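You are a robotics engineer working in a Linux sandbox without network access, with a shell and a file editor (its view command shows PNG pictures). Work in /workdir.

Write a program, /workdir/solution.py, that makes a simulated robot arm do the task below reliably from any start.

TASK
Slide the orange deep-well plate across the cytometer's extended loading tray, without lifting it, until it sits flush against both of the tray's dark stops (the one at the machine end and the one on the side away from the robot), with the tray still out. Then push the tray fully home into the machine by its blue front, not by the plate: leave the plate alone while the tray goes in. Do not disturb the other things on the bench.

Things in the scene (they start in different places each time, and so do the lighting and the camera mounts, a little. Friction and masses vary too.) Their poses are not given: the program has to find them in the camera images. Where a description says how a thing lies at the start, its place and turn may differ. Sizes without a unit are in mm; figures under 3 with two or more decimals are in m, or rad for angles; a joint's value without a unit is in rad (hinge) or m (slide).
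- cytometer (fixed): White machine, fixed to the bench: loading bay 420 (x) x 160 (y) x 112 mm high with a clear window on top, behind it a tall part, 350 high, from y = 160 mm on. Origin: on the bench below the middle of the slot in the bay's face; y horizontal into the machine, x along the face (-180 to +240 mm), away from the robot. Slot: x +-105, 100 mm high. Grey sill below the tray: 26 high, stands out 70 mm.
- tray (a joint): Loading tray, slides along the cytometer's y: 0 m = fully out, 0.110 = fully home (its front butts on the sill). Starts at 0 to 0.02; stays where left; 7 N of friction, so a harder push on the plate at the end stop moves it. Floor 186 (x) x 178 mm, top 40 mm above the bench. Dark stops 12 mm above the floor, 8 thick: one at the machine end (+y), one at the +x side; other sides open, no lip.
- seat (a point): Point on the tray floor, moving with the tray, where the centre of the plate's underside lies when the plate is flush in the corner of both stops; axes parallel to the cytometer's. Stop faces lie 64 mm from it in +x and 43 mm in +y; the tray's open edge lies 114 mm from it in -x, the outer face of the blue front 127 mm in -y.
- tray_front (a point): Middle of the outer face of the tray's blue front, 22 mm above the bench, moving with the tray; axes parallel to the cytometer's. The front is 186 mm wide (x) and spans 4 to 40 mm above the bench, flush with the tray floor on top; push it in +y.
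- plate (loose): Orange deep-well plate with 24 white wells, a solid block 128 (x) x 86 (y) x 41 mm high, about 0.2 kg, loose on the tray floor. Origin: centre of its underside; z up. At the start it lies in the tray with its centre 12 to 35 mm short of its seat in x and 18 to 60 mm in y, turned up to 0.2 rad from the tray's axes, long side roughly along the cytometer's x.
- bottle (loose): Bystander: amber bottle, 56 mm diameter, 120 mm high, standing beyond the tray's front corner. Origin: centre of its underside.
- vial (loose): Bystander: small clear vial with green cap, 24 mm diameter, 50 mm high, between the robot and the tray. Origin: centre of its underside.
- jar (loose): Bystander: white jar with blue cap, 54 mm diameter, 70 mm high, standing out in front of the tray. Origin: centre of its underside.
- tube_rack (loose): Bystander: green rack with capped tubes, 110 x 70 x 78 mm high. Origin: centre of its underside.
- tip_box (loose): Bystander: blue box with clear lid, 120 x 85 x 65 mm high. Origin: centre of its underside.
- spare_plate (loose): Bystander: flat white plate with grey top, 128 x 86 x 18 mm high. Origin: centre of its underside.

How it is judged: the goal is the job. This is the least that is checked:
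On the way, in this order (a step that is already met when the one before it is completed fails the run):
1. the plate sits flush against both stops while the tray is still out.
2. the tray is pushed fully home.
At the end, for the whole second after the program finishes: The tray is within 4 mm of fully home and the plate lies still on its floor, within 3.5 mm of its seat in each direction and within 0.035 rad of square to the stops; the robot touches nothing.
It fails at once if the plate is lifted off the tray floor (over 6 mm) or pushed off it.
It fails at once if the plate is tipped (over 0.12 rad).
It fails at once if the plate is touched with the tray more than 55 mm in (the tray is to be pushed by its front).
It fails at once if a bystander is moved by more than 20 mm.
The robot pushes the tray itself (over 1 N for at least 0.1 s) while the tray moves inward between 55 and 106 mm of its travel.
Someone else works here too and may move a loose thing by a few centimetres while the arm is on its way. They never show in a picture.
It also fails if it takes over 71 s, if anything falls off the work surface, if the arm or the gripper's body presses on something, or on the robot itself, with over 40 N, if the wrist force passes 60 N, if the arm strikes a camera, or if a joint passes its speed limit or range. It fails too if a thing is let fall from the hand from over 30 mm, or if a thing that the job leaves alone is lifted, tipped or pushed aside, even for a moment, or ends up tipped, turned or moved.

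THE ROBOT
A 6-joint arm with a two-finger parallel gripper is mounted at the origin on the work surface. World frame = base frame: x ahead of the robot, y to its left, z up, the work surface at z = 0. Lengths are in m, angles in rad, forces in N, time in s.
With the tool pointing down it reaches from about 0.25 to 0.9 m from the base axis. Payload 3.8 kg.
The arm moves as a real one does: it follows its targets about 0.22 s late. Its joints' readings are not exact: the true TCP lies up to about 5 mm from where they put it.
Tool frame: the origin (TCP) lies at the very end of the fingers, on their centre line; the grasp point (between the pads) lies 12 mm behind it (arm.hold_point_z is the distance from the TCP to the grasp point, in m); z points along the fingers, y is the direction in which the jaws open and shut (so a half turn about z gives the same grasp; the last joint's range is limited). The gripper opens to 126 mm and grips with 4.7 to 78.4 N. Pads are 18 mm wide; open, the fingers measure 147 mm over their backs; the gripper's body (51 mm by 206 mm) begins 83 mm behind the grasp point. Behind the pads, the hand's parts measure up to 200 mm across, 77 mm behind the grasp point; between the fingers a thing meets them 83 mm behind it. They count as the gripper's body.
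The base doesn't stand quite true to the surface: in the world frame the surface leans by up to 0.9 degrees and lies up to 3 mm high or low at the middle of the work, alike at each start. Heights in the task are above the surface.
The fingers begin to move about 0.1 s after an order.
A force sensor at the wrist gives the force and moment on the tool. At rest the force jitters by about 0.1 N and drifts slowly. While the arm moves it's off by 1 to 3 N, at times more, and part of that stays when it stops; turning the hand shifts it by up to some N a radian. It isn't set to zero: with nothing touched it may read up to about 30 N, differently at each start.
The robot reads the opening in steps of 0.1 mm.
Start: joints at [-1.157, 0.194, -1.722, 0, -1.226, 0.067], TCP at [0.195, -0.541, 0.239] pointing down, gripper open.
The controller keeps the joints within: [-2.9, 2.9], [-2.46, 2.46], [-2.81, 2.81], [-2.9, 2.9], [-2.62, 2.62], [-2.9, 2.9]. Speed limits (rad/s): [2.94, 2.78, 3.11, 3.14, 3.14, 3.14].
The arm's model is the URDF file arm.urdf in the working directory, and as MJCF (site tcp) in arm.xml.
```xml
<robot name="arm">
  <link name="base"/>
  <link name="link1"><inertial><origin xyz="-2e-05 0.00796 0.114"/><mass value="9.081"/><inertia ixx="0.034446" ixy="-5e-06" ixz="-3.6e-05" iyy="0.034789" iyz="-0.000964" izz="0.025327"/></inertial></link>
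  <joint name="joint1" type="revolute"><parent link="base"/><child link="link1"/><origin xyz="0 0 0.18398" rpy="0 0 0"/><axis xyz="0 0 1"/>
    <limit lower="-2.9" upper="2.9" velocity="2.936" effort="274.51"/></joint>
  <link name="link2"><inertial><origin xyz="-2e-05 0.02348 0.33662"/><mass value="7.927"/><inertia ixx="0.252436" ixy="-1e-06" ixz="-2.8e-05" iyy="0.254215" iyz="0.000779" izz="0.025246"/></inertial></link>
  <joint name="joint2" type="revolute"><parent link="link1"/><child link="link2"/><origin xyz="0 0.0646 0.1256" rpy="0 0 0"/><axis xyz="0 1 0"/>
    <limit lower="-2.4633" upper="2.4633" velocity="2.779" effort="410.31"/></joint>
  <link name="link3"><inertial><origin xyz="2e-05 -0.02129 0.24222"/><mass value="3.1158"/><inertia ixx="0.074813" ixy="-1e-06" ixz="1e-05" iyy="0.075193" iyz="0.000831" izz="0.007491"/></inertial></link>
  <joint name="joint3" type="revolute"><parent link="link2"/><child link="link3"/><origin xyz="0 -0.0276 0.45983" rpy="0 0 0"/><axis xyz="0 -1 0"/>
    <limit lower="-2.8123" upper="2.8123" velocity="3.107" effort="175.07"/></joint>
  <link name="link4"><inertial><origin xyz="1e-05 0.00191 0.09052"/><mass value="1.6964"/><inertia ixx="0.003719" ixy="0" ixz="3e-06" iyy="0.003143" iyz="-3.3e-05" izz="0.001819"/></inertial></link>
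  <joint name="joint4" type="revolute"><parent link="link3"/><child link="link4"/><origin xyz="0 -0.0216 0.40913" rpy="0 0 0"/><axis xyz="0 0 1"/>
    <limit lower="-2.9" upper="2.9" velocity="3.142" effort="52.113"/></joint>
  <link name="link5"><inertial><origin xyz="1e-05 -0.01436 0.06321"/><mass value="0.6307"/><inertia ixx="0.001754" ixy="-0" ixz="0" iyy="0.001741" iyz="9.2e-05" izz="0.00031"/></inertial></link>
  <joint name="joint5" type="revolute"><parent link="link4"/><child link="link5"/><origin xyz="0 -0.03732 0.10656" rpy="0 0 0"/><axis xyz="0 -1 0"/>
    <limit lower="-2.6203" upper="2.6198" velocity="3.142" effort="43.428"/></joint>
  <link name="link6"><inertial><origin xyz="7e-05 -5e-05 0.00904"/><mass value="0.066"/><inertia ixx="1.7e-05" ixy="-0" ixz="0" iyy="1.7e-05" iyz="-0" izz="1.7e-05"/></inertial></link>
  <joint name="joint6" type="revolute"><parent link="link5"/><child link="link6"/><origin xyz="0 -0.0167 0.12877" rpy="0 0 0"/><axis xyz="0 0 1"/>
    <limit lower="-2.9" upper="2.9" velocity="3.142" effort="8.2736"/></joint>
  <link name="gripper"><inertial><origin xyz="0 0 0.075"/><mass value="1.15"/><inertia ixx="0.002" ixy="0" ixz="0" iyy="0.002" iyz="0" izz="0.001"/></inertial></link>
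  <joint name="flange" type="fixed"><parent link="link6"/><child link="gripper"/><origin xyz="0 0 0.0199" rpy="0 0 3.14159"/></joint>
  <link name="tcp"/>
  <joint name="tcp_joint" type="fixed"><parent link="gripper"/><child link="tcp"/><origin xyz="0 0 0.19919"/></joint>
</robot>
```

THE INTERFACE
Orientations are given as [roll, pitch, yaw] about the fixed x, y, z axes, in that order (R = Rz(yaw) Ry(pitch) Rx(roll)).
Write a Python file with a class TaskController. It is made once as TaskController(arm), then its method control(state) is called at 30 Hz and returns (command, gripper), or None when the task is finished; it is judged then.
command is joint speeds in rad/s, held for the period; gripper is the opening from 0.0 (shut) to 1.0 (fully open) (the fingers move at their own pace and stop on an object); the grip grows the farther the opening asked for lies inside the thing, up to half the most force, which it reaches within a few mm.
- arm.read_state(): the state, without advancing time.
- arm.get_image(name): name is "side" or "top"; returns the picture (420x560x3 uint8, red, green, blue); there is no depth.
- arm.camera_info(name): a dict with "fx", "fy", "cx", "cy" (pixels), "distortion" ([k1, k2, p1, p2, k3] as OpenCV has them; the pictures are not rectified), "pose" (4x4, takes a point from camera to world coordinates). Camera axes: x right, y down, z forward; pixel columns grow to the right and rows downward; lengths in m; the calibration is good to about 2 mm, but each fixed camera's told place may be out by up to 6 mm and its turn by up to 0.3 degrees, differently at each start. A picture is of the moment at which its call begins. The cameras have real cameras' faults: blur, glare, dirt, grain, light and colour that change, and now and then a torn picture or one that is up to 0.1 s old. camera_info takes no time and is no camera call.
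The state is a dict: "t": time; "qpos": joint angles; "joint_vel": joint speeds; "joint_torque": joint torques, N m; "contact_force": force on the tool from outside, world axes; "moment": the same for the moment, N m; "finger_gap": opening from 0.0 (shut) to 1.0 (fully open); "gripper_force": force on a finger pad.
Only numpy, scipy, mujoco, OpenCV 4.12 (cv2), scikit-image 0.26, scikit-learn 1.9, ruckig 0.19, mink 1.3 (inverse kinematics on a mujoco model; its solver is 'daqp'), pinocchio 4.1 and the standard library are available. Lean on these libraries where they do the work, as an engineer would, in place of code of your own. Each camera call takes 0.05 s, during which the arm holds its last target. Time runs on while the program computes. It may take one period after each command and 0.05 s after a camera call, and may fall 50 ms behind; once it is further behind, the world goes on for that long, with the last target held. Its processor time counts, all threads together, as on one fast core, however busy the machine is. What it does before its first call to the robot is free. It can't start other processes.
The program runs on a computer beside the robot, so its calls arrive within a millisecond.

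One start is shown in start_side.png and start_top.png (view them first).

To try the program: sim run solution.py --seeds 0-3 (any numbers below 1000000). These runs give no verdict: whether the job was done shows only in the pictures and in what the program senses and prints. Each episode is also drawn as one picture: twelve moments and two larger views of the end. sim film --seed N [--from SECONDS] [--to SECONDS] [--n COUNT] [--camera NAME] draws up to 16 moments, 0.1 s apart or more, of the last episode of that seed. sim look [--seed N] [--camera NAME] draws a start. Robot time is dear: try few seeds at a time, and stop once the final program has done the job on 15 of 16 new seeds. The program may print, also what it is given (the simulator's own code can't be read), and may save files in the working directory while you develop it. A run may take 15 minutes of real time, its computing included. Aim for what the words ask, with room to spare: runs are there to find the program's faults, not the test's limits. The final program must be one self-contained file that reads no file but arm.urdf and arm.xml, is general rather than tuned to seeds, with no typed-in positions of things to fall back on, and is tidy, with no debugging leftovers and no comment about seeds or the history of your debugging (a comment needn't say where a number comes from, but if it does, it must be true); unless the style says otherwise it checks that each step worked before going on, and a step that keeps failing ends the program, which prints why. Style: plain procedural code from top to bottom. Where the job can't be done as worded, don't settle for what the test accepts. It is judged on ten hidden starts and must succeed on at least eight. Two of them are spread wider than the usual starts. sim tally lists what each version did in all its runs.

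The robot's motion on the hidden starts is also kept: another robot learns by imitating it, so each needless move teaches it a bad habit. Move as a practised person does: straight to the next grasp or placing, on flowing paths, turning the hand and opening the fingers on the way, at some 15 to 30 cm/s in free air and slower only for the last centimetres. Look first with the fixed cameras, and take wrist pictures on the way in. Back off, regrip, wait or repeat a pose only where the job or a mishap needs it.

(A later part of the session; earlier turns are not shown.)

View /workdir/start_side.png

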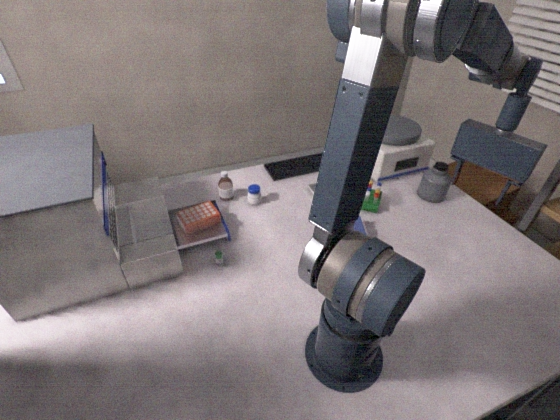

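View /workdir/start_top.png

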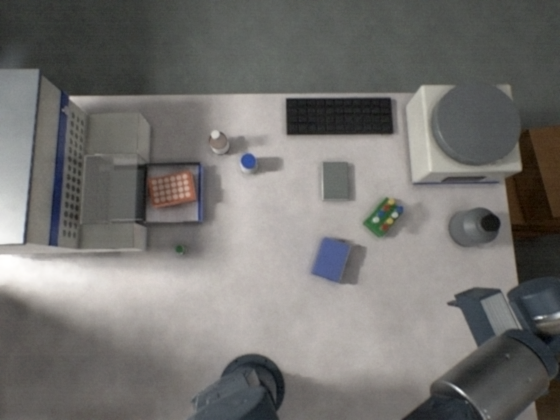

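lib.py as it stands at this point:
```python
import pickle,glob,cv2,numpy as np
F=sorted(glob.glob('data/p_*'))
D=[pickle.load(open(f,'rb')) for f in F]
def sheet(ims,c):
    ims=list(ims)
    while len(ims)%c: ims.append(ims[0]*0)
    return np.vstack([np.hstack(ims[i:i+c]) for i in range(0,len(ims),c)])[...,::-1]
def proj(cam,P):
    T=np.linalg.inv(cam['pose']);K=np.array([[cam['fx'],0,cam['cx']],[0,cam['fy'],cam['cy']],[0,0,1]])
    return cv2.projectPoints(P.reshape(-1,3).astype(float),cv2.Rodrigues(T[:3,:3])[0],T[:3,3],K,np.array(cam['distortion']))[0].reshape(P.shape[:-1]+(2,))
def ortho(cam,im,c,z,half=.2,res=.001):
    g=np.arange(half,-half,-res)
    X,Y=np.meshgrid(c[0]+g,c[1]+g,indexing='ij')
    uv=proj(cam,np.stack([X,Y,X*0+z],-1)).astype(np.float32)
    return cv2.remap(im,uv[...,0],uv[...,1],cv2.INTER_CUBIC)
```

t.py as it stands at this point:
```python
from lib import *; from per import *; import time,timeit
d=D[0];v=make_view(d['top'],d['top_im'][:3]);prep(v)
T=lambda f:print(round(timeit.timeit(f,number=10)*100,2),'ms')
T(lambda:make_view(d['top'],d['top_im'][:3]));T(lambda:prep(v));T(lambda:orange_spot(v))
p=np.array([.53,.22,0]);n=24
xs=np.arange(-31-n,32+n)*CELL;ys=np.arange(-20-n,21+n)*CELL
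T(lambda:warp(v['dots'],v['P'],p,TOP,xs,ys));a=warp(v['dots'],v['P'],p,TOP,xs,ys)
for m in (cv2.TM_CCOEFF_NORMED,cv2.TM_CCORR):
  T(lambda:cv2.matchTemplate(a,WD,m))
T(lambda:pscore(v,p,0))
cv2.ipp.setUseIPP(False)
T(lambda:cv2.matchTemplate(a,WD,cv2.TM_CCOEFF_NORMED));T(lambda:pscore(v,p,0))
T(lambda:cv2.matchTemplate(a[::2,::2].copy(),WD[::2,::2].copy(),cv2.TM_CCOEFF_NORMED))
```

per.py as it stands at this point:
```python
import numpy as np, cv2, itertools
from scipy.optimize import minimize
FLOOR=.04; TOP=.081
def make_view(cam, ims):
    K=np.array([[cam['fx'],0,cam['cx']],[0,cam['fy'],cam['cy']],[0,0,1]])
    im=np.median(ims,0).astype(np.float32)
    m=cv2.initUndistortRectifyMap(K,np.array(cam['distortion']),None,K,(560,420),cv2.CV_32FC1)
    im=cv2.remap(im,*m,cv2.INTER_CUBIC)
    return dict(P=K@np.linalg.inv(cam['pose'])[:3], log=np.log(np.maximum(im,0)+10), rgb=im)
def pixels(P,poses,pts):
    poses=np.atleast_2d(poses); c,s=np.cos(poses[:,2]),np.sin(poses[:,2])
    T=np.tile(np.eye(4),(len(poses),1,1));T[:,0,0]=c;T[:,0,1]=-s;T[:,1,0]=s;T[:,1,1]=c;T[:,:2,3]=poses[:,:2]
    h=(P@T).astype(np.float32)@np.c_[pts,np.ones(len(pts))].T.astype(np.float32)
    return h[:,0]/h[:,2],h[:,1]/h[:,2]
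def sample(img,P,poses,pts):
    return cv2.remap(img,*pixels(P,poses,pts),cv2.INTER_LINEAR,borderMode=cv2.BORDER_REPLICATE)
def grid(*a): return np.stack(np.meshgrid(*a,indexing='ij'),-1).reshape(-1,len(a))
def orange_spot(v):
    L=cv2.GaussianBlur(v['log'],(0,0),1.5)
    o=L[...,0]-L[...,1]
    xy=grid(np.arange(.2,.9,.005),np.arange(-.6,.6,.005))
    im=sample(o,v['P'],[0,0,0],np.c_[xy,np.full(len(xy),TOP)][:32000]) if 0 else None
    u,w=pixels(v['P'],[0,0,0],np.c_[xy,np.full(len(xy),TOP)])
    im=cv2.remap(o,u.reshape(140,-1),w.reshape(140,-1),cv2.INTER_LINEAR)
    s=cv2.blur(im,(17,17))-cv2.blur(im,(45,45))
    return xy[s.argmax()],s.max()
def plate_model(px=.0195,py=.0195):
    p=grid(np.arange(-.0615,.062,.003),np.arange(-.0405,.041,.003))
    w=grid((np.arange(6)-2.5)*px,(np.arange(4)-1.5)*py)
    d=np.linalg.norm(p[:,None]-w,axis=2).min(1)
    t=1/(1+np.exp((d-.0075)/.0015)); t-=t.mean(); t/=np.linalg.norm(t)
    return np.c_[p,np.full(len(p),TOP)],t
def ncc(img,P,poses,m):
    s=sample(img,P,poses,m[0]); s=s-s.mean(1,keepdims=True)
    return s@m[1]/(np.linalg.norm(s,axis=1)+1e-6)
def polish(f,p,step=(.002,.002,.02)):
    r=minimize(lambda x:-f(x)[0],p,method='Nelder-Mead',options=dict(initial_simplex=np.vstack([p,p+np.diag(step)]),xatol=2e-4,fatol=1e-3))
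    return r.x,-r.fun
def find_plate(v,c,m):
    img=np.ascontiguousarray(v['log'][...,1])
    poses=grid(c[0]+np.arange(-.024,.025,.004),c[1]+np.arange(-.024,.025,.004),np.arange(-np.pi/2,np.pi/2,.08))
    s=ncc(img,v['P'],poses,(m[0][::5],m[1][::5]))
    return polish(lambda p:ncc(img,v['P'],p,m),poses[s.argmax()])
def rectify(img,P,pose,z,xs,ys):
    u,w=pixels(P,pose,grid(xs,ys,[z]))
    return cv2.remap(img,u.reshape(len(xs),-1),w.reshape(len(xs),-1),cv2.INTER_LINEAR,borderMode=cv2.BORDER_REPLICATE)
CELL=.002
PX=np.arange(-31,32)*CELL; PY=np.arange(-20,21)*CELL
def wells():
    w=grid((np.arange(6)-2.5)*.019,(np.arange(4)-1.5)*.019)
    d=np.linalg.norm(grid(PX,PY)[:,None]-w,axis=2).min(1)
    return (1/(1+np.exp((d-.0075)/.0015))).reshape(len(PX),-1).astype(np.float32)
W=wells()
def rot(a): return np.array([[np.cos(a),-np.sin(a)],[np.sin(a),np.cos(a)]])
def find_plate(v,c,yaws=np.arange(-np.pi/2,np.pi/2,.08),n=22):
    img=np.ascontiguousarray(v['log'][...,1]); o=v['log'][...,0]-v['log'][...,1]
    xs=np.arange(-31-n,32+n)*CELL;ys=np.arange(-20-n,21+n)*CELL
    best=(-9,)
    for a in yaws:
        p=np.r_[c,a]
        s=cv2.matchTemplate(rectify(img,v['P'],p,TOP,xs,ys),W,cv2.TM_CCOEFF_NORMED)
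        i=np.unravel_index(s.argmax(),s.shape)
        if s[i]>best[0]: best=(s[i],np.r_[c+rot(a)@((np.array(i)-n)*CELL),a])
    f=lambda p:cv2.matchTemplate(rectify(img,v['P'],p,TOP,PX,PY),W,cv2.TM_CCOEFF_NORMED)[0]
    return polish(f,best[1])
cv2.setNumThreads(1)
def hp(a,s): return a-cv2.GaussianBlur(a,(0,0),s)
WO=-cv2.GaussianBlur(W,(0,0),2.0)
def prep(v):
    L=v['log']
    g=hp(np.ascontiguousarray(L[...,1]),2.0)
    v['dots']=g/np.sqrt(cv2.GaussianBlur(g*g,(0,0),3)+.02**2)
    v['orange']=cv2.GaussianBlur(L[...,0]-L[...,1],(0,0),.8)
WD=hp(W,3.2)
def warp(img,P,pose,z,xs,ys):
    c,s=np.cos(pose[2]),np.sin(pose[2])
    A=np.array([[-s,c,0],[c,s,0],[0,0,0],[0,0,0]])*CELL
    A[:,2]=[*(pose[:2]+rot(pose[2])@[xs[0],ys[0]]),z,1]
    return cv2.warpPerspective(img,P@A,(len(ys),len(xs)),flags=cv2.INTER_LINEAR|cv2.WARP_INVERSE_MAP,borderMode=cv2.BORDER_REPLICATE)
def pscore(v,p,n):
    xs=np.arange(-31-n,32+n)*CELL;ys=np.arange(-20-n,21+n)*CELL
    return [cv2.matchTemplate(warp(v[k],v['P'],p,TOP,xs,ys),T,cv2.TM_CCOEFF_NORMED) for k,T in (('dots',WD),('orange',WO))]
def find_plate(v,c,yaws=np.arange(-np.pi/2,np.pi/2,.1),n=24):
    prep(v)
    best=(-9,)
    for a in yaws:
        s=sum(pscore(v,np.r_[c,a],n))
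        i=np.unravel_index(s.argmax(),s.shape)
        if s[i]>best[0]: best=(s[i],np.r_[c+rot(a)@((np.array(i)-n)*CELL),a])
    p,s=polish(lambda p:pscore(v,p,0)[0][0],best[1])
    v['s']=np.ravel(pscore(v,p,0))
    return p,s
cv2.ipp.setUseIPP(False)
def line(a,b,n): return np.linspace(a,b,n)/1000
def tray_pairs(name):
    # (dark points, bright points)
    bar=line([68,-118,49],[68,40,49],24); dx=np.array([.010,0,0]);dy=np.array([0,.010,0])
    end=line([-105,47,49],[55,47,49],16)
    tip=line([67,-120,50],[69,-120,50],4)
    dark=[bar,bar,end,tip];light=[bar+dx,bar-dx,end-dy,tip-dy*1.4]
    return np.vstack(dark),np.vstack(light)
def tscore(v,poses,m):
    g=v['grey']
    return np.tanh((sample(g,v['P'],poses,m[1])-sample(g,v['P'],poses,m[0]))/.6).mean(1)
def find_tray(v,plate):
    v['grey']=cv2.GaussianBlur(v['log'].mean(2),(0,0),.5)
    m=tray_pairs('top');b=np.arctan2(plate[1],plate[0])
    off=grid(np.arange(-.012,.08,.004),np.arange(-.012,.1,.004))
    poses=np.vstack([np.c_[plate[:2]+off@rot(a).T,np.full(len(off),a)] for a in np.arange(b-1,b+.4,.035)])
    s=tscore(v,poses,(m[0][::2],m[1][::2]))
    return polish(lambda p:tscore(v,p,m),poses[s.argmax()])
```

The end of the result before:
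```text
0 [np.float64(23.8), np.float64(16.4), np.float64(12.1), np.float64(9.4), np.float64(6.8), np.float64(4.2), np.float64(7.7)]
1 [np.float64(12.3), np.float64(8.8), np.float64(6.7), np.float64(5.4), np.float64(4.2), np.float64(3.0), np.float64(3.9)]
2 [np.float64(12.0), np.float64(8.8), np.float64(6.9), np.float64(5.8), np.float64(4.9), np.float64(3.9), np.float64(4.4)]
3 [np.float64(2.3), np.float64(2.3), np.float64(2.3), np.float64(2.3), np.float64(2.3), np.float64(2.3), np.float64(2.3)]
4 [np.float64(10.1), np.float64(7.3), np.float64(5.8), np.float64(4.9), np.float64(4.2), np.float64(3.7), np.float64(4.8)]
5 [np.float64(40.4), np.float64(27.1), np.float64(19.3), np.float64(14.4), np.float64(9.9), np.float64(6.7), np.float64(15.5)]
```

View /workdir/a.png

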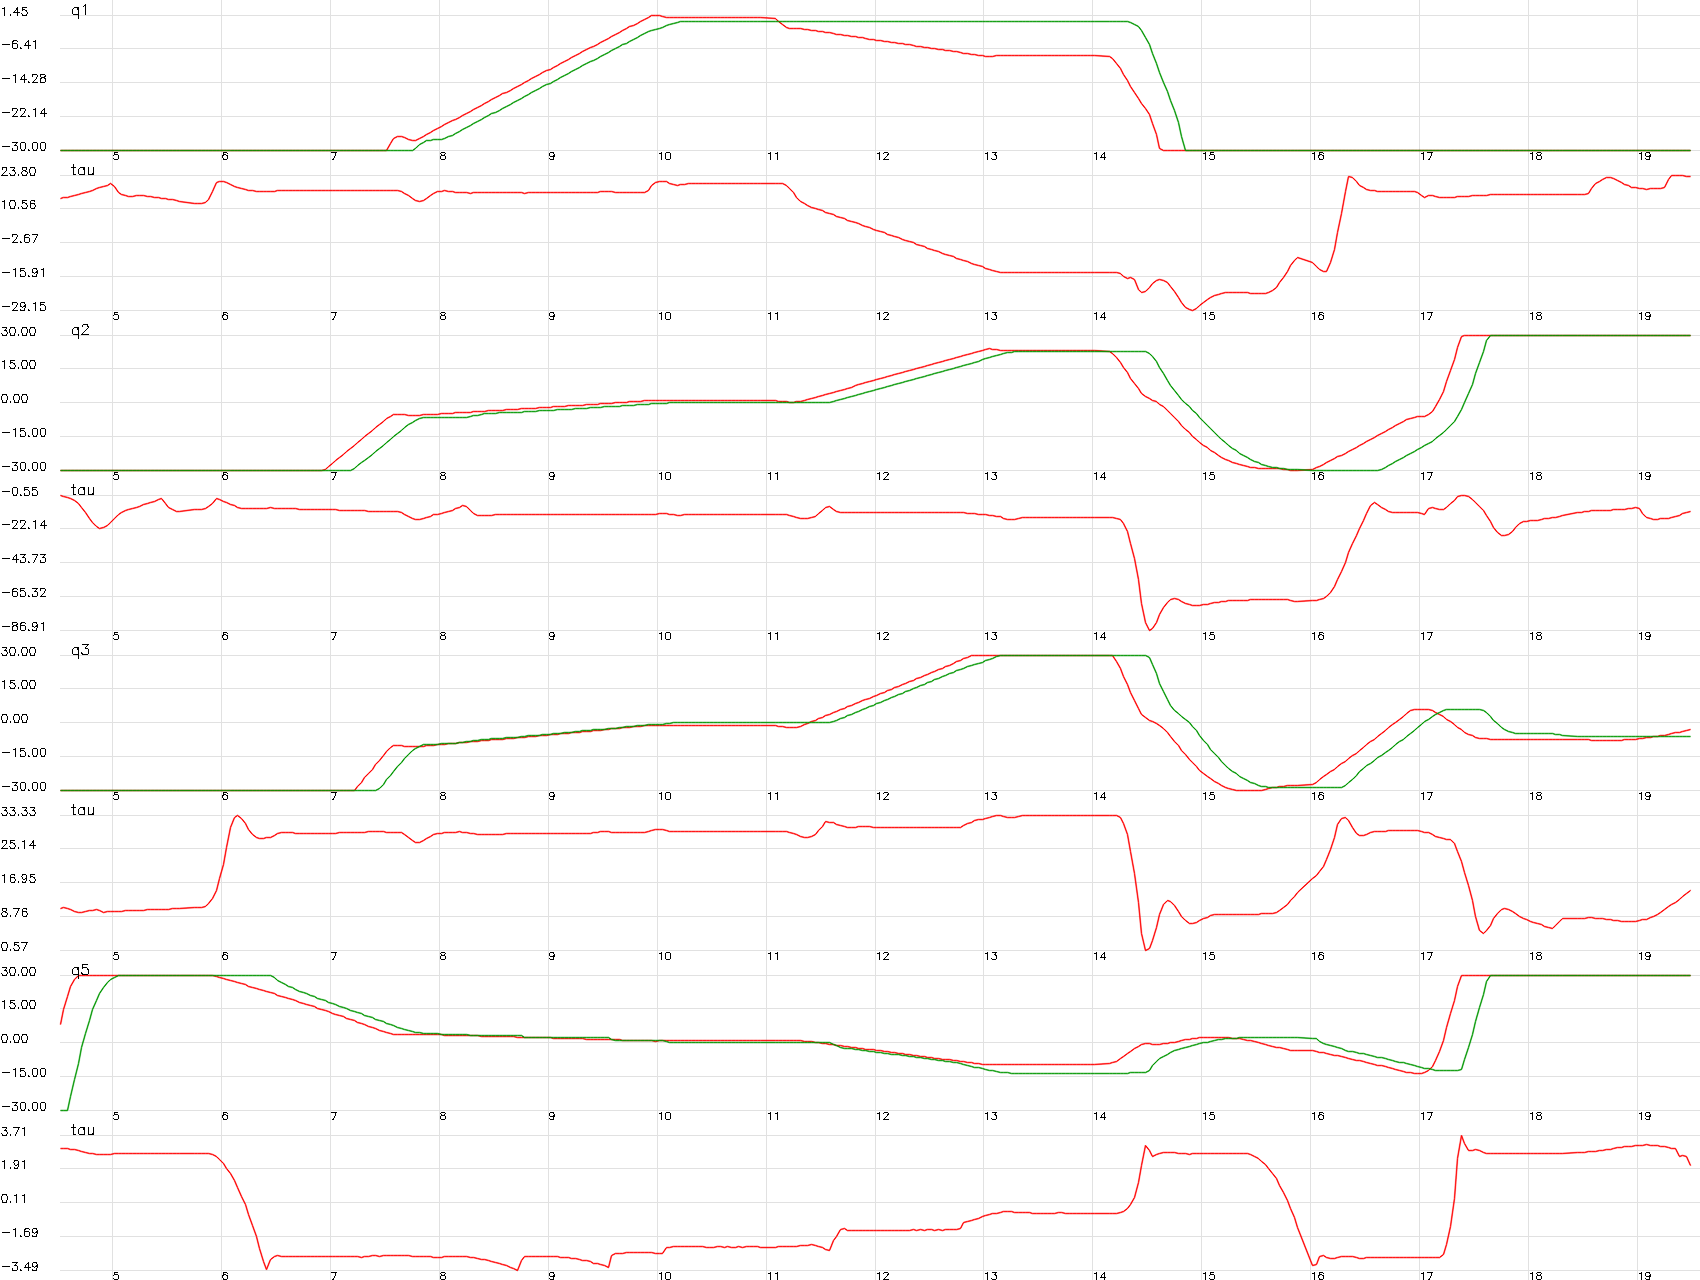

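```bash
cd /workdir; cat > solution.py <<'E'
"""Seat the deep-well plate in the corner of the cytometer's tray, then push the tray home.

The cameras find the plate by its wells and the tray by its dark stops; the stops
themselves are met by touch.  The steps are generators that yield one command a period.

A flat pose is (x, y, yaw).  A hand pose is (x, y, z, yaw), with the fingers pointing down
and yaw the direction in which the jaws open.  Once the tray is found, both are given in
the tray frame: origin on the bench below the seat, axes those of the cytometer.
"""
from types import SimpleNamespace

import cv2
import mink
import mujoco
import numpy as np
import ruckig
from scipy.optimize import minimize

cv2.setNumThreads(1)
cv2.ipp.setUseIPP(False)        # small templates match faster without it

DT = 1 / 30

# The scene and the hand (m)
FLOOR_Z = 0.040
PLATE_TOP_Z = 0.081
HALF_LONG, HALF_WIDE = 0.064, 0.043
WELL_PITCH, WELL_RADIUS = 0.019, 0.0075
FRONT_Y = -0.127
TRAY_TRAVEL = 0.110
FULL_GAP, HALF_PAD, FINGER_THICK = 0.126, 0.009, 0.0105

# Heights of the finger tips, openings and clearances (m, rad)
HOVER_Z = PLATE_TOP_Z + 0.035
PUSH_Z = FLOOR_Z + 0.015
GRIP_Z = FLOOR_Z + 0.022
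FRONT_Z = 0.023
PUSH_GAP = 0.084
CLEARANCE = 0.016               # covers the cameras' and the arm's errors together
SIDE_PUSH_YAW = -0.45           # one finger beside the plate, the other clear in front of it
SIDE_PUSH_Y = -0.024
FRONT_PUSH_X = -0.035           # off centre, to keep the hand away from the bottle
MAX_PUSH_SKEW = 0.38            # a plate turned further than this is gripped and swivelled
SWIVEL_SPOT = np.array([-0.027, -0.048])    # here the plate's corners swing clear of the stops

# Speeds (m/s) and forces (N)
TRAVEL, NEAR, SLIDE, FEEL = 0.29, 0.16, 0.06, 0.011
END_STOP_FORCE, SIDE_STOP_FORCE, HOME_FORCE, BUMP_FORCE = 4.5, 8.0, 14.0, 12.0

ATTEMPTS = 3


class StepFailed(Exception):
    """A step did not work; the message says why."""


def rot(yaw):
    return np.array([[np.cos(yaw), -np.sin(yaw)], [np.sin(yaw), np.cos(yaw)]])


def grid(*axes):
    return np.stack(np.meshgrid(*axes, indexing="ij"), -1).reshape(-1, len(axes))


def half_turn(yaw):
    """The same direction of a thing with two alike ends, within +-pi/2."""
    return (yaw + np.pi / 2) % np.pi - np.pi / 2


def to_frame(frame, pose):
    return np.r_[rot(frame[2]).T @ (pose[:2] - frame[:2]), pose[2:-1], pose[-1] - frame[2]]


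def from_frame(frame, pose):
    return np.r_[frame[:2] + rot(frame[2]) @ pose[:2], pose[2:-1], pose[-1] + frame[2]]


# ---------------------------------------------------------------- seeing

CELL = 0.002                    # size of a pixel in a rectified picture
MIN_PLATE_SCORE, MIN_TRAY_SCORE = 0.5, 0.3


def high_pass(image, sigma):
    return image - cv2.GaussianBlur(image, (0, 0), sigma)


def plate_templates():
    """The plate's top seen from above: its pattern of wells, and how orange it is."""
    cells = grid(np.arange(-31, 32), np.arange(-20, 21)) * CELL
    wells = grid(np.arange(6) - 2.5, np.arange(4) - 1.5) * WELL_PITCH
    distance = np.linalg.norm(cells[:, None] - wells, axis=2).min(1).reshape(63, 41)
    white = (1 / (1 + np.exp((distance - WELL_RADIUS) / 0.0015))).astype(np.float32)
    return high_pass(white, 3.2), -cv2.GaussianBlur(white, (0, 0), 2.0)


def tray_probes():
    """Pairs of points in the tray frame: the first on a dark stop, the second just off it."""
    side = np.linspace([0.068, -0.118, 0.046], [0.068, 0.034, 0.046], 24)
    end = np.linspace([-0.105, 0.048, FLOOR_Z], [0.055, 0.048, FLOOR_Z], 20)
    dark = np.vstack([side, side, end])
    light = np.vstack([side + [0.01, 0, 0], side - [0.01, 0, 0], end - [0, 0.01, 0]])
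    return dark, light


WELLS, RIM = plate_templates()
DARK, LIGHT = tray_probes()


def open_camera(arm, name):
    info = arm.camera_info(name)
    k = np.array([[info["fx"], 0, info["cx"]], [0, info["fy"], info["cy"]], [0, 0, 1]])
    maps = cv2.initUndistortRectifyMap(k, np.asarray(info["distortion"]), None, k,
                                       (560, 420), cv2.CV_32FC1)
    pose = np.asarray(info["pose"])
    return SimpleNamespace(name=name, maps=maps, place=pose[:3, 3],
                           projection=k @ np.linalg.inv(pose)[:3])


def take_view(arm, camera, steady):
    """Channels that change little with the light.  A steady view is the median of three pictures."""
    picture = arm.get_image(camera.name)
    if steady:
        second, third = arm.get_image(camera.name), arm.get_image(camera.name)
        picture = np.clip(picture, np.minimum(second, third), np.maximum(second, third))
    picture = cv2.remap(picture, *camera.maps, cv2.INTER_CUBIC)
    red, green, blue = cv2.split(np.log(picture.astype(np.float32) + 10))
    detail = high_pass(green, 2.0)
    return SimpleNamespace(
        projection=camera.projection,
        grey=(red + green + blue) / 3,
        orange=cv2.GaussianBlur(red - green, (0, 0), 0.8),
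        dots=detail / np.sqrt(cv2.GaussianBlur(detail * detail, (0, 0), 3) + 0.02 ** 2))


def rectify(view, channel, pose, shape, cell=CELL):
    """The plane of the plate's top around a flat pose: rows along its x, columns along its y."""
    axes = rot(pose[2]) * cell
    to_world = np.zeros((4, 3))
    to_world[:2, :2] = axes[:, ::-1]
    to_world[:, 2] = [*(pose[:2] - axes @ (np.array(shape) - 1) / 2), PLATE_TOP_Z, 1]
    return cv2.warpPerspective(channel, view.projection @ to_world, (shape[1], shape[0]),
                               flags=cv2.INTER_LINEAR | cv2.WARP_INVERSE_MAP,
                               borderMode=cv2.BORDER_REPLICATE)


def match(view, channel, template, pose, reach):
    patch = rectify(view, channel, pose, np.array(template.shape) + 2 * reach)
    return cv2.matchTemplate(patch, template, cv2.TM_CCOEFF_NORMED)


def refine(score, pose):
    """Climb to the best flat pose nearby; returns it and its score."""
    simplex = np.vstack([pose, pose + np.diag([0.002, 0.002, 0.02])])
    best = minimize(lambda p: -score(p), pose, method="Nelder-Mead",
                    options=dict(initial_simplex=simplex, xatol=1e-3, fatol=3e-4, maxfev=90))
    return best.x, -best.fun


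def fit_plate(view, centre, yaws, reach):
    """The plate's pose in the world, within `reach` cells of `centre`, or None."""
    best_score, best = -np.inf, None
    for yaw in yaws:
        pose = np.r_[centre, yaw]
        scores = (match(view, view.dots, WELLS, pose, reach)
                  + match(view, view.orange, RIM, pose, reach))
        if scores.max() > best_score:
            cell = np.array(np.unravel_index(scores.argmax(), scores.shape))
            best_score, best = scores.max(), from_frame(pose, np.r_[(cell - reach) * CELL, 0])
    pose, score = refine(lambda p: match(view, view.dots, WELLS, p, 0).item(), best)
    return pose if score > MIN_PLATE_SCORE else None


ALL_YAWS = np.arange(-np.pi / 2, np.pi / 2, 0.1)


def find_plate(view):
    """Try the most orange patches within the arm's reach for the plate's wells."""
    cell, size = 0.006, 301
    orange = rectify(view, view.orange, np.zeros(3), (size, size), cell)
    strength = (cv2.blur(orange, (21, 21)) - cv2.blur(orange, (45, 45))).ravel()
    places = (grid(np.arange(size), np.arange(size)) - size // 2) * cell
    strength[(np.linalg.norm(places, axis=1) > 0.9) | (places[:, 0] < 0)] = -np.inf
    for _ in range(4):
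        place = places[strength.argmax()]
        plate = fit_plate(view, place, ALL_YAWS, 24)
        if plate is not None:
            return plate
        strength[np.linalg.norm(places - place, axis=1) < 0.08] = -np.inf
    return None


def tray_scores(view, poses):
    """How well the stops stand out as dark, for each of several poses of the seat."""
    cos, sin = np.cos(poses[:, 2]), np.sin(poses[:, 2])
    frames = np.tile(np.eye(4), (len(poses), 1, 1))
    frames[:, 0, 0], frames[:, 0, 1], frames[:, 1, 0], frames[:, 1, 1] = cos, -sin, sin, cos
    frames[:, :2, 3] = poses[:, :2]
    points = np.c_[np.vstack([DARK, LIGHT]), np.ones(2 * len(DARK))].T.astype(np.float32)
    u, v, w = np.moveaxis((view.projection @ frames).astype(np.float32) @ points, 1, 0)
    dark, light = np.hsplit(cv2.remap(view.grey, u / w, v / w, cv2.INTER_LINEAR), 2)
    return np.tanh((light - dark) / 0.6).mean(1)


def find_seat(view, plate):
    """The seat's pose in the world, or None.  The plate lies short of it, and x points outward."""
    shifts = grid(np.arange(-0.010, 0.080, 0.004), np.arange(-0.010, 0.100, 0.004))
    yaws = np.arctan2(plate[1], plate[0]) + np.arange(-1.1, 0.4, 0.04)
    poses = np.vstack([np.c_[plate[:2] + shifts @ rot(yaw).T, np.full(len(shifts), yaw)]
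                       for yaw in yaws])
    seat, score = refine(lambda p: tray_scores(view, p[None]).item(),
                         poses[tray_scores(view, poses).argmax()])
    return seat if score > MIN_TRAY_SCORE else None


def sight_weight(camera, pose):
    """A camera places a thing well across its line of sight and badly along it."""
    ray = np.r_[pose[:2], PLATE_TOP_Z] - camera.place
    return np.eye(2) - np.outer(ray[:2], ray[:2]) / (ray @ ray)


def survey(bot):
    """Find the plate and the seat with both cameras and set up the tray frame."""
    top = open_camera(bot.arm, "top")
    bot.side = open_camera(bot.arm, "side")
    for _ in range(ATTEMPTS):
        top_view = take_view(bot.arm, top, steady=True)
        side_view = take_view(bot.arm, bot.side, steady=True)
        plate = find_plate(top_view)
        if plate is None:
            continue
        seat = find_seat(top_view, plate)
        side_plate = fit_plate(side_view, plate[:2], [plate[2]], 18)
        if seat is not None and side_plate is not None:
            break
    else:
        raise StepFailed("the cameras do not show the plate on the tray")

    # The arm will hide the tray from above, so later looks use the side camera.
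    mismatch = side_plate[:2] - plate[:2]
    bot.seat_in_side = seat + np.r_[mismatch, 0]
    top_weight, side_weight = sight_weight(top, plate), sight_weight(bot.side, plate)
    bot.seat = seat + np.r_[np.linalg.solve(top_weight + side_weight, side_weight @ mismatch), 0]
    plate = to_frame(seat, plate)
    return np.r_[plate[:2], half_turn(plate[2])]


def look_at_plate(bot, expected, tolerance):
    """The plate's pose in the tray frame; a surprise is checked with a steady view."""
    guess = from_frame(bot.seat_in_side, expected)
    for steady in (False, True, True):
        view = take_view(bot.arm, bot.side, steady)
        if steady:
            plate = fit_plate(view, guess[:2], ALL_YAWS, 32)
        else:
            plate = fit_plate(view, guess[:2], [guess[2]], 12)
        if plate is not None:
            plate = to_frame(bot.seat_in_side, plate)
            plate[2] = half_turn(plate[2])
            if steady or np.all(np.abs(plate - expected) < tolerance):
                return plate
    raise StepFailed("the side camera has lost the plate")


# ---------------------------------------------------------------- moving and feeling

LENGTHS = np.array([1, 1, 1, 0.12])     # a radian of the hand's turn counts as 0.12 m of way


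def hand_pose(bot):
    """Where the joints' readings put the hand."""
    bot.measured.update(bot.state["qpos"])
    tcp = bot.measured.get_transform_frame_to_world("tcp", "site")
    yaw = bot.state["qpos"][0] - bot.state["qpos"][5] - np.pi / 2
    return to_frame(bot.seat, np.r_[tcp.translation(), yaw])


def tare(bot):
    bot.force_zero = np.mean(bot.recent_forces, axis=0)


def push_force(bot):
    """The force with which the hand pushes, in the tray's axes."""
    force = bot.force_zero - bot.state["contact_force"]
    return np.r_[rot(bot.seat[2]).T @ force[:2], force[2]]


def pad_force(bot):
    """The load on the two pads together; it is free of the wrist sensor's drift."""
    return 2 * bot.state["gripper_force"]


def tick(bot):
    """One period: advance the legs under way and command the joints to follow."""
    for leg in bot.legs:
        leg.time = min(leg.time + DT, leg.profile.duration)
        done = leg.profile.at_time(leg.time)[0][0]
        bot.target = bot.target + leg.direction * (done - leg.done)
        leg.done = done
    bot.legs = [leg for leg in bot.legs if leg.time < leg.profile.duration]

    x, y, z, yaw = from_frame(bot.seat, bot.target)
    rotation = mink.SO3.from_rpy_radians(np.pi, 0, yaw + np.pi / 2)
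    bot.reach.set_target(mink.SE3.from_rotation_and_translation(rotation, np.array([x, y, z])))
    before = bot.commanded.q
    for _ in range(2):
        speeds = mink.solve_ik(bot.commanded, [bot.reach], DT, "daqp", damping=1e-8)
        bot.commanded.integrate_inplace(speeds, DT)
    yield (bot.commanded.q - before) / DT, bot.gap / FULL_GAP
    bot.recent_forces = bot.recent_forces[-7:] + [bot.state["contact_force"]]


def move(bot, goal, speed, blend=0.0, until=None):
    """Go straight to a hand pose.  Returns `blend` short of it, so that the next move flows on
    from this one; or stops and returns True as soon as `until()` holds."""
    way = np.asarray(goal) - bot.goal
    length = np.linalg.norm(way * LENGTHS)
    if length > 1e-5:
        limits = ruckig.InputParameter(1)
        limits.target_position = [length]
        limits.max_velocity, limits.max_acceleration, limits.max_jerk = [speed], [0.8], [8.0]
        profile = ruckig.Trajectory(1)
        ruckig.Ruckig(1).calculate(limits, profile)
        bot.legs.append(SimpleNamespace(direction=way / length, profile=profile, time=0, done=0))
        bot.goal = np.array(goal)
    while bot.legs and np.linalg.norm((bot.goal - bot.target) * LENGTHS) > blend:
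        if until and until():
            bot.legs, bot.goal = [], bot.target
            return True
        yield from tick(bot)
    return False


def wait(bot, seconds, until=None):
    for _ in range(round(seconds / DT)):
        if until and until():
            return True
        yield from tick(bot)
    return False


def bumped(bot):
    return np.linalg.norm(push_force(bot)) > BUMP_FORCE


# ---------------------------------------------------------------- the steps

def grip_pose(plate):
    """Grip across the plate's width, as far off its middle as keeps the far finger off the machine."""
    sin, cos = abs(np.sin(plate[2])), np.cos(plate[2])
    far_finger = plate[1] + (HALF_WIDE + CLEARANCE + FINGER_THICK) * cos + HALF_PAD * sin
    along = -np.sign(plate[2]) * np.clip((far_finger - 0.025) / sin, 0, 0.035)
    return np.array([along, 0, GRIP_Z, -np.pi / 2])


def end_push_start(plate):
    """Both fingers just in front of the plate's long side, square to the tray."""
    sin, cos = np.sin(plate[2]), np.cos(plate[2])
    x = min(plate[0] + HALF_WIDE * sin, -0.004)
    y = plate[1] - HALF_WIDE * cos - HALF_LONG * abs(sin) - HALF_PAD - CLEARANCE
    return np.array([x, y, PUSH_Z, 0])


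def is_crosswise(plate):
    return abs(plate[2]) > MAX_PUSH_SKEW


def hover_pose(plate):
    if is_crosswise(plate):
        pose = from_frame(plate, grip_pose(plate))
    else:
        pose = end_push_start(plate) - [0, 0.012, 0, 0]
    return np.r_[pose[:2], HOVER_Z, pose[3]]


def approach(bot, plate):
    """Fly in above the plate and look again on the way, in case it was moved."""
    for _ in range(ATTEMPTS):
        bot.gap = 2 * (HALF_WIDE + CLEARANCE) if is_crosswise(plate) else PUSH_GAP
        yield from move(bot, hover_pose(plate), TRAVEL, blend=0.05)
        seen = look_at_plate(bot, plate, [0.004, 0.004, 0.04])
        if is_crosswise(seen) == is_crosswise(plate) and np.abs(seen - plate)[:2].max() < 0.004:
            return seen
        plate = seen
    raise StepFailed("the plate keeps moving")


def swivel_plate(bot, plate):
    """Grip a crosswise plate and turn it square while it stays on the floor."""
    grip = grip_pose(plate)
    yield from move(bot, hover_pose(plate), NEAR, blend=0.006)
    tare(bot)
    if (yield from move(bot, from_frame(plate, grip), 0.12, until=lambda: bumped(bot))):
        raise StepFailed("a finger met something on the way down to grip the plate")
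    yield from wait(bot, 0.15)
    bot.gap = 2 * HALF_WIDE - 0.003
    held = yield from wait(bot, 1.5, until=lambda: (
        bot.state["gripper_force"] > 4 and bot.state["finger_gap"] * FULL_GAP < 2 * HALF_WIDE + 0.002))
    if not held:
        raise StepFailed("the fingers did not close on the plate")

    tare(bot)
    snagged = lambda: np.linalg.norm(push_force(bot)[:2]) > BUMP_FORCE
    square = np.r_[SWIVEL_SPOT, 0]
    for pose, speed, blend in ((np.r_[SWIVEL_SPOT, 0.9 * plate[2]], SLIDE, 0.004), (square, 0.13, 0)):
        if (yield from move(bot, from_frame(pose, grip), speed, blend, snagged)):
            raise StepFailed("the plate caught on something while it was turned")
    yield from wait(bot, 0.15)
    bot.gap = 2 * HALF_WIDE + 0.022
    if not (yield from wait(bot, 1.0, until=lambda: bot.state["finger_gap"] * FULL_GAP > bot.gap - 0.012)):
        raise StepFailed("the fingers did not let go of the plate")
    yield from move(bot, np.r_[bot.goal[:2], HOVER_Z, bot.goal[3]], NEAR, blend=0.008)
    bot.gap = PUSH_GAP
    return square


def push_to_end_stop(bot, plate):
    """Push the long side with both fingers, which also squares the plate.
    Returns how far along y the stop was felt from where the cameras put it."""
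    start = end_push_start(plate)
    x = min(plate[0], -0.004)
    flush_y = -HALF_WIDE - HALF_PAD
    yield from move(bot, hover_pose(plate), NEAR, blend=0.035)
    tare(bot)
    if (yield from move(bot, start, NEAR, 0.005, lambda: bumped(bot))):
        raise StepFailed("a finger met something on the way down to the plate")

    at_stop = lambda: pad_force(bot) > END_STOP_FORCE or bumped(bot)
    felt = yield from move(bot, [x, flush_y - 0.013, PUSH_Z, 0], SLIDE, 0.002, at_stop)
    if not felt:
        felt = yield from move(bot, [x, flush_y + 0.020, PUSH_Z, 0], FEEL, until=at_stop)
    stop_shift = hand_pose(bot)[1] - flush_y
    if not felt or abs(stop_shift) > 0.020:
        raise StepFailed("the end stop was not felt where it should be")
    yield from move(bot, bot.goal - [0, 0.018, 0, 0], NEAR, blend=0.001)
    return stop_shift


def push_to_side_stop(bot, plate, stop_shift):
    """Hook one pad round the plate's corner and slide it along the end stop to the side stop."""
    pad_edge = rot(SIDE_PUSH_YAW) @ [-PUSH_GAP / 2, HALF_PAD]

    def hand_for(plate_x, pad_y):
        pad = np.array([plate_x - HALF_LONG, pad_y + stop_shift])
        return np.r_[pad - pad_edge, PUSH_Z, SIDE_PUSH_YAW]

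    start = hand_for(plate[0] - CLEARANCE, SIDE_PUSH_Y)
    yield from move(bot, [start[0] - 0.004, bot.goal[1], PUSH_Z, 0], NEAR, blend=0.010)
    tare(bot)
    at_stop = lambda: pad_force(bot) > SIDE_STOP_FORCE or bumped(bot)
    if (yield from move(bot, start, NEAR, 0.004, at_stop)):
        raise StepFailed("a finger caught on the plate's corner")

    # The pad leans its way toward the end stop, so that the plate keeps to it.
    felt = yield from move(bot, hand_for(-0.013, SIDE_PUSH_Y + 0.002), SLIDE, 0.002, at_stop)
    if not felt:
        felt = yield from move(bot, hand_for(0.020, SIDE_PUSH_Y + 0.006), FEEL, until=at_stop)
    if not felt:
        raise StepFailed("the side stop was not felt")

    # Still pressing, tuck this end of the plate back against the end stop if it has drifted off.
    yield from move(bot, bot.goal + [-0.001, 0.008, 0, 0], FEEL,
                    until=lambda: push_force(bot)[1] > 3.0)
    yield from move(bot, bot.goal - [0.016, 0.003, 0, 0], NEAR, blend=0.002)


def go_to_front(bot, stop_shift):
    """Draw the hand back over the tray's front edge, turning it square again."""
    y = FRONT_Y + stop_shift - HALF_PAD - 0.020
    yield from move(bot, [bot.goal[0], bot.goal[1] - 0.040, PUSH_Z + 0.003, bot.goal[3]], NEAR, 0.015)
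    yield from move(bot, [FRONT_PUSH_X, y, PUSH_Z + 0.003, 0], NEAR, blend=0.008)


def seat_plate(bot, plate):
    """One go at sliding the plate into the corner; ends with the hand before the tray's front."""
    plate = yield from approach(bot, plate)
    if is_crosswise(plate):
        plate = yield from swivel_plate(bot, plate)
        plate = yield from approach(bot, plate)
        if is_crosswise(plate):
            raise StepFailed("the plate is still crosswise")

    stop_shift = yield from push_to_end_stop(bot, plate)
    plate = look_at_plate(bot, np.array([plate[0], 0, 0]), [0.020, 0.008, 0.04])
    if plate[1] < -0.008 or abs(plate[2]) > 0.06:
        raise StepFailed("the plate is not square against the end stop")

    yield from push_to_side_stop(bot, plate, stop_shift)
    yield from go_to_front(bot, stop_shift)
    tolerance = np.array([0.004, 0.006, 0.03])
    flush = np.array([0, plate[1] + 0.002, 0])
    plate = look_at_plate(bot, flush, tolerance)
    if np.any(np.abs(plate - flush) > tolerance):
        raise StepFailed("the plate is not flush in the corner")
    return stop_shift


def push_tray_home(bot, stop_shift):
    """Push the blue front with both fingers until it butts on the sill."""
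    touch_y = FRONT_Y + stop_shift - HALF_PAD
    hand_at = lambda y: [FRONT_PUSH_X, y, FRONT_Z, 0]
    tare(bot)
    if (yield from move(bot, hand_at(bot.goal[1]), NEAR, 0.006, lambda: bumped(bot))):
        raise StepFailed("a finger met something on the way down to the tray's front")

    # Meet the front gently, so that the plate is not jolted off its stops.
    yield from move(bot, hand_at(touch_y - 0.003), SLIDE, blend=0.002)
    if not (yield from move(bot, hand_at(touch_y + 0.025), 0.025, 0.012,
                            lambda: pad_force(bot) > 25)) and pad_force(bot) < 2:
        raise StepFailed("the tray's front was not felt")
    at_home = lambda: max(pad_force(bot), push_force(bot)[1]) > HOME_FORCE
    felt = yield from move(bot, hand_at(touch_y + 0.080), 0.08, 0.002, at_home)
    if not felt:
        felt = yield from move(bot, hand_at(touch_y + TRAY_TRAVEL + 0.020), 0.015, until=at_home)
    travel = hand_pose(bot)[1] - touch_y
    yield from move(bot, bot.goal + [0, -0.035, 0.008, 0], NEAR)
    yield from wait(bot, 0.3)
    if not felt or travel < 0.075:
        raise StepFailed(f"the tray did not butt home; it went in {travel * 1000:.0f} mm")


def job(bot):
    try:
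        plate = survey(bot)
        bot.commanded.update(bot.state["qpos"])
        bot.target = bot.goal = hand_pose(bot)
        for attempt in range(1, ATTEMPTS + 1):
            try:
                stop_shift = yield from seat_plate(bot, plate)
                break
            except StepFailed as failure:
                if attempt == ATTEMPTS:
                    raise
                print(f"Trying again: {failure}.")
                plate = look_at_plate(bot, plate, 0)
                yield from move(bot, np.r_[bot.goal[:2], HOVER_Z, bot.goal[3]], NEAR, blend=0.008)
        yield from push_tray_home(bot, stop_shift)
        print("The plate is seated and the tray is home.")
    except StepFailed as failure:
        print(f"Stopped: {failure}.")


class TaskController:
    def __init__(self, arm):
        model = mujoco.MjModel.from_xml_path("arm.xml")
        self.bot = SimpleNamespace(
            arm=arm, state=None, gap=FULL_GAP, legs=[], recent_forces=[],
            commanded=mink.Configuration(model), measured=mink.Configuration(model),
            reach=mink.FrameTask("tcp", "site", position_cost=1, orientation_cost=1))
        self.steps = job(self.bot)

    def control(self, state):
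        self.bot.state = state
        return next(self.steps, None)
E
cat > t.py <<'E'
from lib import D
import solution as S, numpy as np, time
from types import SimpleNamespace as NS
np.set_printoptions(precision=4,suppress=True,linewidth=150)
class A:
    def __init__(s,d):s.d=d;s.k=0
    def camera_info(s,n):return s.d[n]
    def get_image(s,n):s.k+=1;return s.d[n+'_im'][s.k%5]
for i,d in enumerate(D):
    b=NS(arm=A(d));t=time.process_time();p=S.survey(b);t1=time.process_time()
    q=S.look_at_plate(b,p,[.004,.004,.04]);t2=time.process_time();r=S.look_at_plate(b,p+[.03,.03,.3],0);t3=time.process_time()
    print(i,b.seat,p,(q-p)*1e3,(r-p)*1e3,np.diff([t,t1,t2,t3]))
E
export OMP_NUM_THREADS=1 OPENBLAS_NUM_THREADS=1; python t.py
```

```text
0 [ 0.5475  0.2689 -0.1188] [-0.0155 -0.0453  0.0194] [0.1025 0.065  0.8734] [0.0276 0.0199 1.0016] [0.7507 0.0179 0.0801]
1 [0.5697 0.1902 0.1089] [-0.0204 -0.0285  0.0207] [ 0.0134 -0.019  -9.3529] [ 0.0469 -0.0131 -8.9926] [0.1535 0.0221 0.0756]
2 [0.6061 0.16   0.0194] [-0.0272 -0.0622 -0.0763] [ 0.1141 -0.0701 -3.0464] [ 0.1075 -0.0372 -3.9   ] [0.1377 0.0192 0.0739]
3 [ 0.6032  0.1913 -0.1125] [-0.0269 -0.0354  0.1595] [-0.1429  0.0838 -5.0043] [-0.12    0.0034 -3.681 ] [0.1373 0.0192 0.0793]
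4 [ 0.6548  0.2229 -0.1113] [-0.0254 -0.0115 -0.0078] [-0.0214 -0.0885 -2.4306] [-0.0866 -0.0949 -2.7638] [0.1424 0.0193 0.0832]
5 [ 0.6762  0.2092 -0.0637] [-0.0254 -0.0329 -0.1737] [-0.077  -0.0773  9.6128] [ 0.0382 -0.0603  6.5628] [0.1415 0.0198 0.0758]
6 [ 0.6813  0.2227 -0.0376] [-0.0227 -0.0463  0.0867] [ -0.0065  -0.0478 -12.219 ] [ -0.0023  -0.0339 -12.3651] [0.1406 0.0214 0.081 ]
7 [ 0.5044  0.2311 -0.0599] [-0.0291 -0.0406  1.2935] [-0.063   0.0167 -9.764 ] [-0.0127 -0.0677 -8.9198] [0.1404 0.0219 0.0819]
8 [0.6914 0.2105 0.0622] [-0.0278 -0.0496 -0.15  ] [-0.0811  0.0666 -1.0773] [-0.0886  0.0231 -0.4181] [0.1458 0.0221 0.0791]
9 [0.5299 0.1852 0.0432] [-0.014  -0.0355 -0.1667] [-0.0775  0.0498  4.5538] [-0.1093  0.046   6.1273] [0.1447 0.0207 0.0815]
10 [ 0.5763  0.1517 -0.0932] [-0.033  -0.0363 -0.0218] [-0.0841  0.0158 -0.8781] [-0.1046  0.0194 -0.6535] [0.1464 0.0203 0.0777]
11 [ 0.5163  0.2152 -0.0927] [-0.0286 -0.0332  0.1754] [-0.019  -0.0482  1.901 ] [-0.0345 -0.021  -0.0516] [0.1445 0.0202 0.0826]
12 [ 0.6401  0.1819 -0.1109] [-0.0279 -0.052  -0.3765] [0. 0. 0.] [0.0789 0.0051 0.1251] [0.145  0.0201 0.0837]
13 [ 0.5211  0.3047 -0.0846] [-0.0331 -0.0143 -0.0115] [-0.0103  0.0422 -2.8916] [-0.0677  0.0436 -3.5472] [0.147  0.0201 0.1275]
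14 [0.5334 0.1746 0.0871] [-0.0214 -0.0355 -0.0099] [ 0.0443  0.0518 -3.8809] [-0.0075  0.0173 -4.9055] [0.1806 0.0205 0.0841]
15 [ 0.4789  0.297  -0.0641] [-0.0328 -0.0335 -0.1549] [0.0265 0.0541 3.112 ] [0.0322 0.0643 3.0726] [0.1527 0.0205 0.1231]
16 [ 0.5511  0.2774 -0.1132] [-0.031  -0.0361 -0.0113] [ 0.1729  0.0541 -0.5202] [ 0.1129 -0.0398 -1.3996] [0.1535 0.0206 0.0831]
17 [ 0.6364  0.2238 -0.033 ] [-0.0348 -0.0631  0.1218] [ 0.0284 -0.0205 -7.6537] [ 0.0186 -0.0257 -5.4494] [0.1427 0.0195 0.0818]
18 [0.6242 0.1907 0.0219] [-0.0335 -0.0466  0.0643] [ 0.055  -0.0088 -5.9491] [ 0.0086 -0.005  -5.3788] [0.1444 0.0208 0.0741]
19 [ 0.6606  0.2753 -0.1106] [-0.0201 -0.0305 -0.0635] [-0.0935  0.0059 -4.9139] [-0.0391  0.0087 -4.3961] [0.1427 0.0196 0.0838]
20 [ 0.6365  0.2167 -0.1101] [-0.0263 -0.0245  0.2709] [-0.0353  0.0215 -4.6786] [ 0.0724  0.0016 -3.9005] [0.1405 0.0198 0.0811]
21 [ 0.453   0.2123 -0.1091] [-0.0296 -0.0601  0.0869] [ 0.0091  0.0076 -6.656 ] [ 0.0007  0.0131 -6.4234] [0.7007 0.0205 0.0803]
22 [0.5868 0.269  0.0197] [-0.0147 -0.0289 -0.1628] [-0.0078  0.0859 -0.6792] [ 0.0035  0.0543 -0.9795] [0.1416 0.0188 0.081 ]
23 [ 0.6531  0.2569 -0.1148] [-0.0165 -0.0502  0.1064] [0.0009 0.0339 6.3067] [-0.0504  0.0123  7.4996] [0.1416 0.018  0.0789]
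```

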